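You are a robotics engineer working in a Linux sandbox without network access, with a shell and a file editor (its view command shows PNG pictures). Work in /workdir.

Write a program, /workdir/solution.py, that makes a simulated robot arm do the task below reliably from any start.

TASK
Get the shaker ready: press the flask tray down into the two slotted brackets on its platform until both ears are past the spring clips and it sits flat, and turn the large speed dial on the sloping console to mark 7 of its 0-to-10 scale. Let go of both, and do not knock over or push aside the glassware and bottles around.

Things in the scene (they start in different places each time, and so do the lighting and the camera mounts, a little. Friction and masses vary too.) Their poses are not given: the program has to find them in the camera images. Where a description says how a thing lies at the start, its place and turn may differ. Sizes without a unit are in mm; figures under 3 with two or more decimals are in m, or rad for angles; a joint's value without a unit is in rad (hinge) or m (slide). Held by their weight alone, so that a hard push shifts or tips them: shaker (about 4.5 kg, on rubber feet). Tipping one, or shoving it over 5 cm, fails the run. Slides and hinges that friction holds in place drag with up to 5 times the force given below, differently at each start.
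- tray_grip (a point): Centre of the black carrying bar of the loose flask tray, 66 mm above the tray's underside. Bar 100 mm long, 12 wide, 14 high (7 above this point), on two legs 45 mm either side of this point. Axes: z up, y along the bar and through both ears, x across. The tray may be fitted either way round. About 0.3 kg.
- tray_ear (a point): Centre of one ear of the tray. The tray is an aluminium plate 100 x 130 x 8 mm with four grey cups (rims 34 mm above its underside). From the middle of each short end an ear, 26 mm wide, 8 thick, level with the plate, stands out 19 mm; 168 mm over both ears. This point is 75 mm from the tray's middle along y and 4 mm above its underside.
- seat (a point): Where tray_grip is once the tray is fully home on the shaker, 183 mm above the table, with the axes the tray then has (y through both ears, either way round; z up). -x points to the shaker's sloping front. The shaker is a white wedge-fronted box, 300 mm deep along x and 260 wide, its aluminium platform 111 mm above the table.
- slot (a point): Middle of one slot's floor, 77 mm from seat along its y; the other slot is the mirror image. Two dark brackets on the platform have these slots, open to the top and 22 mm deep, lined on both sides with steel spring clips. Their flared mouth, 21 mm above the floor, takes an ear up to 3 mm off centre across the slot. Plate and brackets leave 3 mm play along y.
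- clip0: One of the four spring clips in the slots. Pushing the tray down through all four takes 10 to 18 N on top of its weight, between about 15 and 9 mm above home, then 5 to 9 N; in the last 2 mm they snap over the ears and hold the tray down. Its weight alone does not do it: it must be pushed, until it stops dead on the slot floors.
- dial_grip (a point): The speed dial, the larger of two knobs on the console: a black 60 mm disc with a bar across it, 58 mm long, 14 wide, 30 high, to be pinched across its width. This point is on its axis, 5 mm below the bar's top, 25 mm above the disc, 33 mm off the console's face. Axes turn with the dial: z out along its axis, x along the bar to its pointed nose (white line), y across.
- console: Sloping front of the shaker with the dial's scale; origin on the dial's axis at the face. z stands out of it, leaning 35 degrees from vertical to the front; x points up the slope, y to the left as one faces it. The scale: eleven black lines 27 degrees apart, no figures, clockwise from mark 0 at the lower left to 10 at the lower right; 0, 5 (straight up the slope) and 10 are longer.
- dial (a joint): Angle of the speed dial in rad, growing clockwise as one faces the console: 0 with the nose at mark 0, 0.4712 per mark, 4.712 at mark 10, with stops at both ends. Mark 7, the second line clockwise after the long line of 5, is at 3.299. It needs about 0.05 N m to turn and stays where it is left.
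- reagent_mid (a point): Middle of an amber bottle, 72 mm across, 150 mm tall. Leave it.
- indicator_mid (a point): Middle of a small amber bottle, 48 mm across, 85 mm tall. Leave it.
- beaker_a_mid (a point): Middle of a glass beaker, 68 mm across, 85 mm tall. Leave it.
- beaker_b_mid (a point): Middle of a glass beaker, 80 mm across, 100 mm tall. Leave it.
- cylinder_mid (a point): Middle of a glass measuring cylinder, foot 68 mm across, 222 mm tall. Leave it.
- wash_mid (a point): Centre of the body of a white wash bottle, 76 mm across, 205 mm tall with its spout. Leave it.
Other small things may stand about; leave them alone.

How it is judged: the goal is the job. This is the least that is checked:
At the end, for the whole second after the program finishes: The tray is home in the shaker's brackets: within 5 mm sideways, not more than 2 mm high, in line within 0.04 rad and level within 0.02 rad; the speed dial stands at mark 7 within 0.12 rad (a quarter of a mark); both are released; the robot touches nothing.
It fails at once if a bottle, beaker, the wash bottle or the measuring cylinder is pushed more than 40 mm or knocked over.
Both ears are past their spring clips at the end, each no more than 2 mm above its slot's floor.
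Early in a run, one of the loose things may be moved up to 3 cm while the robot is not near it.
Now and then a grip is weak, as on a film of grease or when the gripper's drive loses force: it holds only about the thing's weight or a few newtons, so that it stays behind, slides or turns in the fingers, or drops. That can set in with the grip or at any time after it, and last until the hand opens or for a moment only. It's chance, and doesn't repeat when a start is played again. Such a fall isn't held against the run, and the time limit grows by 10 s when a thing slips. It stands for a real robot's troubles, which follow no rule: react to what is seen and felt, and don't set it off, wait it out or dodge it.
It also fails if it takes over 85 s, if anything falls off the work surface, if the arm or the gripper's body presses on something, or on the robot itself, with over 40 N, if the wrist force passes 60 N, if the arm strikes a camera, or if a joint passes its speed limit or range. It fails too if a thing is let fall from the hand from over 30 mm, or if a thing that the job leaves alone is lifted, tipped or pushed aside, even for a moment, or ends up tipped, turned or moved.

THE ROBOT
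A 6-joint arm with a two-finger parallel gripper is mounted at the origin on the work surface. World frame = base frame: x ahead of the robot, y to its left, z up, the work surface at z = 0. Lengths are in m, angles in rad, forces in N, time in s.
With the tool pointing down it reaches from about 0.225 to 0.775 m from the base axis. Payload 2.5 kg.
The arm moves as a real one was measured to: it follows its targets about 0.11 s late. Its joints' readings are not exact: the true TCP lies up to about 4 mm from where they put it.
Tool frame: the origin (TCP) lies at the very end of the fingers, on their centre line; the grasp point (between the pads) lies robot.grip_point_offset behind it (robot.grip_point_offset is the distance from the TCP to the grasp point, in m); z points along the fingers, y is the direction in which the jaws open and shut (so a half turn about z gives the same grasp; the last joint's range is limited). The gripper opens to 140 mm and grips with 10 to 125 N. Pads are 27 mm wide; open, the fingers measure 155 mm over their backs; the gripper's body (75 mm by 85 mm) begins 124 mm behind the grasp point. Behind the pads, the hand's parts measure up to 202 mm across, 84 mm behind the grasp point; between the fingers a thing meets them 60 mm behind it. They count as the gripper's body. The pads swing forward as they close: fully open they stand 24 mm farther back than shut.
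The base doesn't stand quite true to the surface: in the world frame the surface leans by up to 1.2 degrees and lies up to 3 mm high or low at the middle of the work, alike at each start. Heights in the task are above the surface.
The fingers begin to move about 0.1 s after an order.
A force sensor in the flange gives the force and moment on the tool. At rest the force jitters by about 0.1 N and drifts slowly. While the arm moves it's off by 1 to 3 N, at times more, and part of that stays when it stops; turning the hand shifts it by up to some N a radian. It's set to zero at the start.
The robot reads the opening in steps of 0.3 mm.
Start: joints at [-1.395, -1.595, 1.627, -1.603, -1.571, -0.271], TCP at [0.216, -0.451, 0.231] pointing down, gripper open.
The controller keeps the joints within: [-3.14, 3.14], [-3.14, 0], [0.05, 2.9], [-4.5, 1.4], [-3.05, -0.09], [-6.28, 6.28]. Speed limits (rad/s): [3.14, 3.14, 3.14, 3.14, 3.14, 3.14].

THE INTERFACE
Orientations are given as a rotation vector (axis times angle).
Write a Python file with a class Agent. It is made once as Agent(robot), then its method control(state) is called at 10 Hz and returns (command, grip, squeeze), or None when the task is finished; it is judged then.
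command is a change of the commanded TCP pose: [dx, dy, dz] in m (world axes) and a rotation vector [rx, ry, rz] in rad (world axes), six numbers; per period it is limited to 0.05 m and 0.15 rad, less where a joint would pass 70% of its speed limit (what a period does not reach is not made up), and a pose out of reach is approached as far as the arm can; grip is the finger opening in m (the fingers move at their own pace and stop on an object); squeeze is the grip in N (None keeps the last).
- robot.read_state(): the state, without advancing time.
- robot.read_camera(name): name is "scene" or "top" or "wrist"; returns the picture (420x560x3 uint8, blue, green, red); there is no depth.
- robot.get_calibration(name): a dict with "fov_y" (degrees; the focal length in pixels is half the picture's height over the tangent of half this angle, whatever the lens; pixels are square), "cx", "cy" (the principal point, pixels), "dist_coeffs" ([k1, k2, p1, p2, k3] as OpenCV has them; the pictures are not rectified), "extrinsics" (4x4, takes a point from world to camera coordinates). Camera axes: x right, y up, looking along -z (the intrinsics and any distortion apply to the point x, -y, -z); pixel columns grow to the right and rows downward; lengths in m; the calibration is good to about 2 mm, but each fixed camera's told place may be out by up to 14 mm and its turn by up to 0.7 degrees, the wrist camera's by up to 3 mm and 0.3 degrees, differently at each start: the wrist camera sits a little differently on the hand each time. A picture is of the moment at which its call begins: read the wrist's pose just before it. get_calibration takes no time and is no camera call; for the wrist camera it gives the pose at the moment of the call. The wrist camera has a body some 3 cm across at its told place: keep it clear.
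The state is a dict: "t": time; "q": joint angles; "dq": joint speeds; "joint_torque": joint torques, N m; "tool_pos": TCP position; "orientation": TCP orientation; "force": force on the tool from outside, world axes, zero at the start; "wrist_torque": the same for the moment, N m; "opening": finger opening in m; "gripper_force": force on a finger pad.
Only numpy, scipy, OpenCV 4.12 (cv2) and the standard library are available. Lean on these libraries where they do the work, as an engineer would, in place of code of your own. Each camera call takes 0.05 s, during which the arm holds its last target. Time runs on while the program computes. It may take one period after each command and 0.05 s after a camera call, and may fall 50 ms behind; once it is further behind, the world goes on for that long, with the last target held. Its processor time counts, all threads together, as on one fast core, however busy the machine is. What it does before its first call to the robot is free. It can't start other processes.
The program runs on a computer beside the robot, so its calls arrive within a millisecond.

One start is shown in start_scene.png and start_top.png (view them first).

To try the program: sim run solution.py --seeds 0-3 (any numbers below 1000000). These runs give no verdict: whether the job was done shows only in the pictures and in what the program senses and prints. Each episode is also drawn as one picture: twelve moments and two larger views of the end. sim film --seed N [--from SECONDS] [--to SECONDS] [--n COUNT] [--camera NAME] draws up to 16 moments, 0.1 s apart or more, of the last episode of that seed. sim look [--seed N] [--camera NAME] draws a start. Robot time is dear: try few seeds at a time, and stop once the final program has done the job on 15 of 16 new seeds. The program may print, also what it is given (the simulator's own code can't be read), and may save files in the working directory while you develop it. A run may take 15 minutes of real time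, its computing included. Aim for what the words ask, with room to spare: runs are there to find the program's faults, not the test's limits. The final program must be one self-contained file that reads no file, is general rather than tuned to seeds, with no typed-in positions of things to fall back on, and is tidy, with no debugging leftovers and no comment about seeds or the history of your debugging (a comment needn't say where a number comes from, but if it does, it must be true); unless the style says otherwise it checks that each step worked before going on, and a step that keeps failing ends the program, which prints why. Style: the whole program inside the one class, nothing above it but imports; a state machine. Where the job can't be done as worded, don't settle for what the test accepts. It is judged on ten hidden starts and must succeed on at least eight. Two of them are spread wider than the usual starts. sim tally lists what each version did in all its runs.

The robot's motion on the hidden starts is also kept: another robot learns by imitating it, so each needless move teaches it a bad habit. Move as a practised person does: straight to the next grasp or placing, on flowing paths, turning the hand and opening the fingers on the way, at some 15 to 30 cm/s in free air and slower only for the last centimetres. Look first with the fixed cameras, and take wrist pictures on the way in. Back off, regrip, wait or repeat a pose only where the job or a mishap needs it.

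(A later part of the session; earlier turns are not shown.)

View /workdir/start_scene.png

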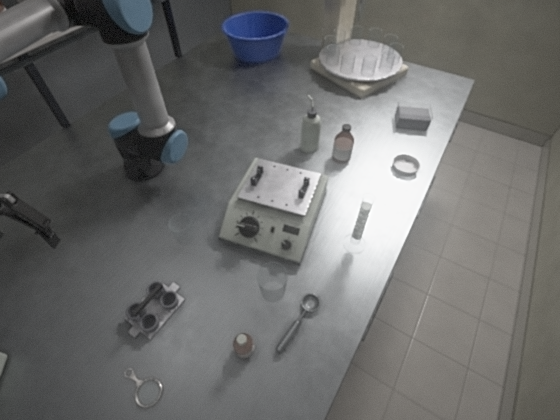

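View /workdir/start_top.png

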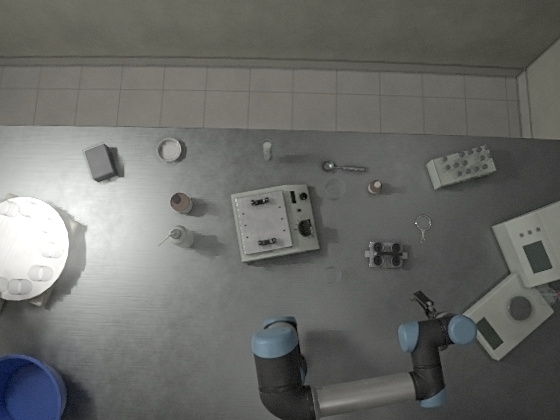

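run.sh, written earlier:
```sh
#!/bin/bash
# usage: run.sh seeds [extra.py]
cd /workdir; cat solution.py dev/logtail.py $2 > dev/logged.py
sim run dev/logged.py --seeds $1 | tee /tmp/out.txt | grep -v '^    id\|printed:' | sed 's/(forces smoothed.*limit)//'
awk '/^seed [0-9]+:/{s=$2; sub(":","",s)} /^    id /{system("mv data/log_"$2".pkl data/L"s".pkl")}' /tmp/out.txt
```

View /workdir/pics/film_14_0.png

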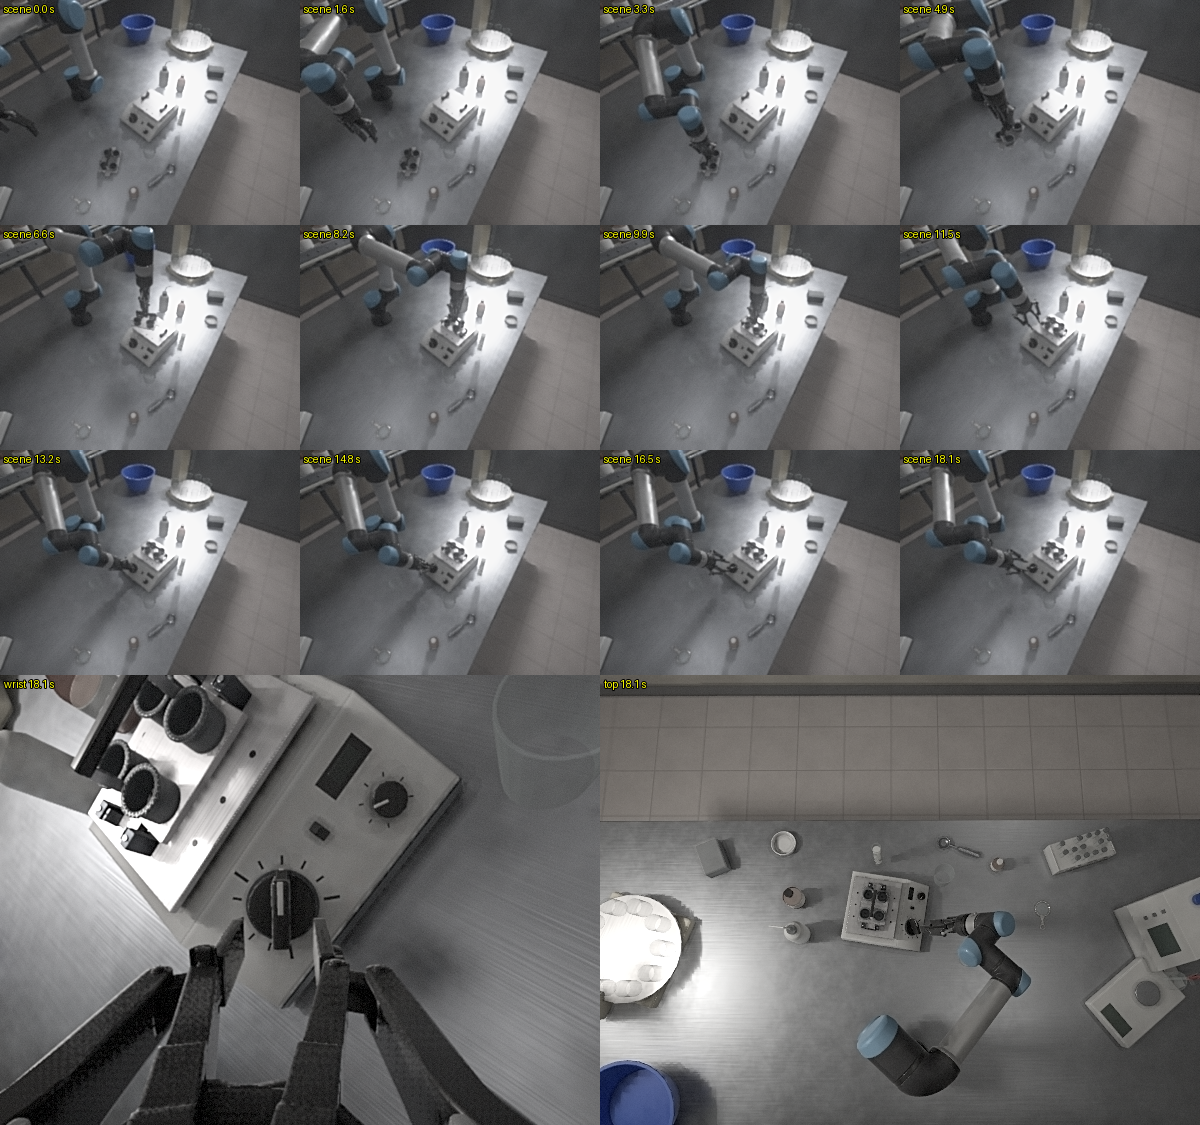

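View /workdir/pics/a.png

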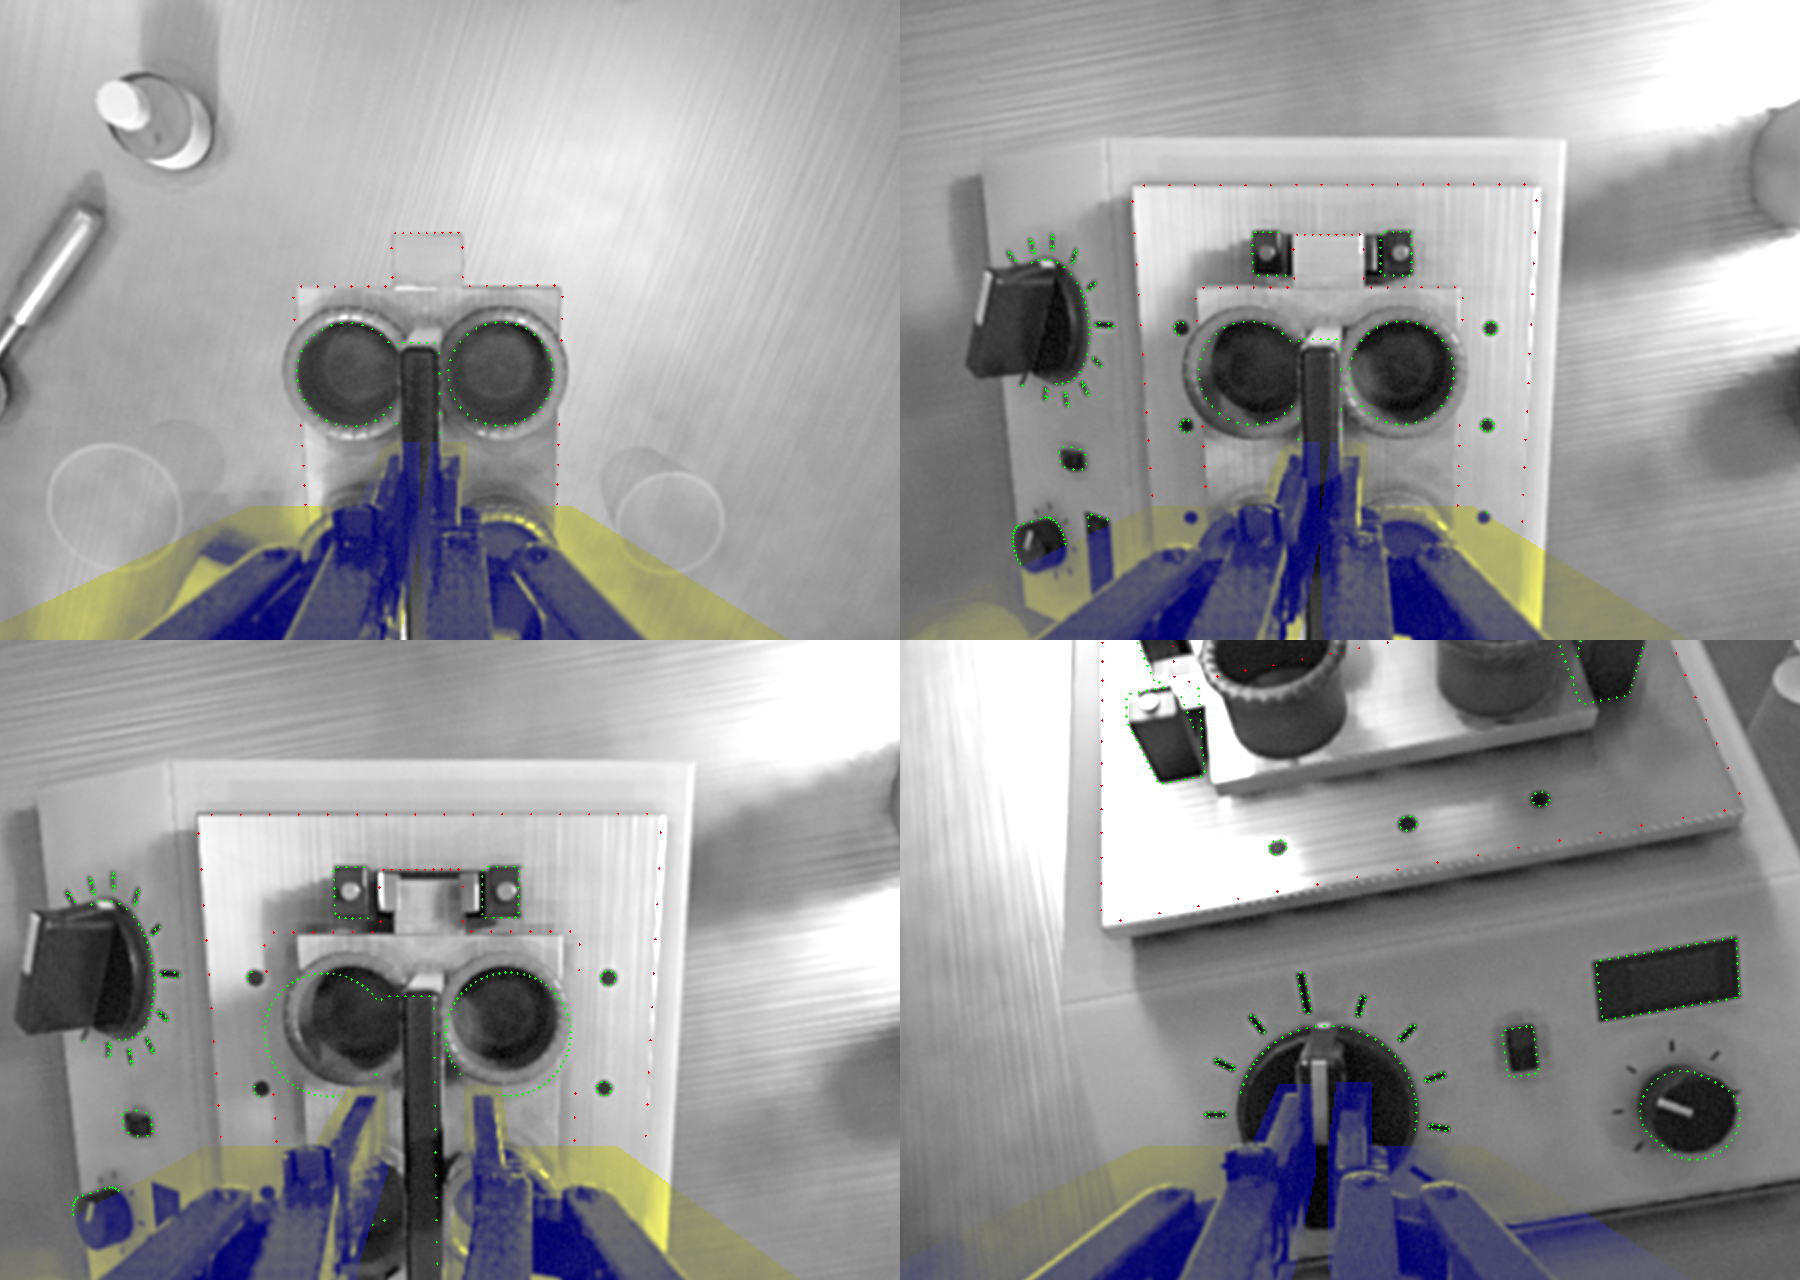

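```bash
cd /workdir; python3 - <<'E'
s=open('solution.py').read()
s=s.replace('''    def _release_tray(self):
''','''    def _release_tray(self):
        self.tray = self._hand() @ self.held
''').replace("HELD = (0.001, 0.003, 0.003, 0.01,","HELD = (0.001, 0.003, 0.003, 0.002,").replace("self._pose((0.0025, 0, 0.001))","self._pose((0.0, 0, 0.0))").replace('abs(self.now["opening"] - width) < 0.004','width - 0.007 < self.now["opening"] < width + 0.003')
open('solution.py','w').write(s)
E
dev/run.sh 1-3; dev/run.sh 8
cat > dev/he.py <<'E'
from off import *
from scipy.optimize import least_squares
import sys
np.set_printoptions(precision=1)
for n in sys.argv[1:]:
    L,P=log(n);A=agent();O=[]
    q=[p for p in P if p[0]=='wrist'][0];pic(A,*q[:4]);A.now=q[3];A._true_wrist_camera();m0=A.mount
    for q in P:
        l=L[q[4]]
        if q[0]!='wrist' or l['seen']['shaker']<l['st']['t'] or 'turn' in l['name']:continue
        A.mount=l['mount'];p=A._without(pic(A,*q[:4]),A.tray_model,l['tray'])
        T,s=A._fit(p,A.shaker_model,l['seat'],A.RESTING);X,N,d=A._edges(p,A.shaker_model,T);u=A._project(p.view@T,X);st,ok=A._find_steps(p,u,N,d,2.5)
        O.append((p.view@p.hand@np.linalg.inv(A.mount),np.linalg.inv(p.hand),X[ok],N[ok],(u+N*st[:,None])[ok]))
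    def f(v):
        M=A._pose(v[:3],v[3:6]);S=T@A._pose(v[6:9],v[9:])
        return np.concatenate([((A._project(V@M@H@S,X)-u)*N).sum(1) for V,H,X,N,u in O])
    r=least_squares(f,np.zeros(12),loss='cauchy',f_scale=.7,x_scale=.001)
    print(n,len(O),'multi',r.x[:6]*1e3,'finger',np.r_[A._offset(np.eye(4),m0)]*1e3,'seat',vec(T@A._pose(r.x[6:9],r.x[9:])),'%.2f'%np.median(abs(r.fun)))
E
python3 dev/he.py 0 1 2 3 8
```

```text
seed 1: ran (18.87 s, 0.38 s of it while the program computed)
  peaks : {'wrist_N': 32.15, 'joint_speed': 0.44}
    home [0.166 0.675 0.069] [ 0.001 -0.     0.001]
    dial 0.0016339047662814465
    dial 0.0030912850101367795
seed 2: ran (6.79 s, 0.34 s of it while the program computed)
  peaks : {'wrist_N': 5.18, 'joint_speed': 0.46}
    5.2 s: the tray slipped out of the fingers; trying again.
seed 3: ran (18.89 s, 0.39 s of it while the program computed)
  peaks : {'wrist_N': 33.93, 'joint_speed': 0.44}
    home [-0.032 -0.522 -2.334] [-0.005 -0.002  0.   ]
    dial -0.013710061388244377
    dial -0.018774737812624842
seed 1 drawn, picture: /workdir/pics/film_17_1.png
seed 2 drawn, picture: /workdir/pics/film_17_2.png
seed 3 drawn, picture: /workdir/pics/film_17_3.png
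3 run
seed 8: ran (17.47 s, 0.38 s of it while the program computed)
  peaks : {'wrist_N': 32.42, 'joint_speed': 0.44}
    home [ 0.148 -1.198 -1.172] [-0.002  0.002 -0.   ]
    dial -0.003796404862099312
    dial -0.015554094628802417
seed 8 drawn, picture: /workdir/pics/film_18_8.png
1 run
0 15 multi [-2.5  0.9 -0.5  3.   0.2 -7.3] finger [-3.7  1.2 -2.6  0.6  0.6 -1.9] seat [569.  131.6 180.9  24.   -6.8  80.9] 0.46
1 12 multi [-2.4 -1.7  0.7 -0.5 -0.1 -6. ] finger [-3.2 -1.5 -2.   0.   0.9 -0.1] seat [594.  236.3 180.6  21.5  -2.2 118.3] 0.44
Traceback (most recent call last):
  File "/workdir/dev/he.py", line 17, in <module>
    r=least_squares(f,np.zeros(12),loss='cauchy',f_scale=.7,x_scale=.001)
  File "/workdir/dev/he.py", line 16, in f
    return np.concatenate([((A._project(V@M@H@S,X)-u)*N).sum(1) for V,H,X,N,u in O])
           ~~~~~~~~~~~~~~^^^^^^^^^^^^^^^^^^^^^^^^^^^^^^^^^^^^^^^^^^^^^^^^^^^^^^^^^^^
ValueError: need at least one array to concatenate
```

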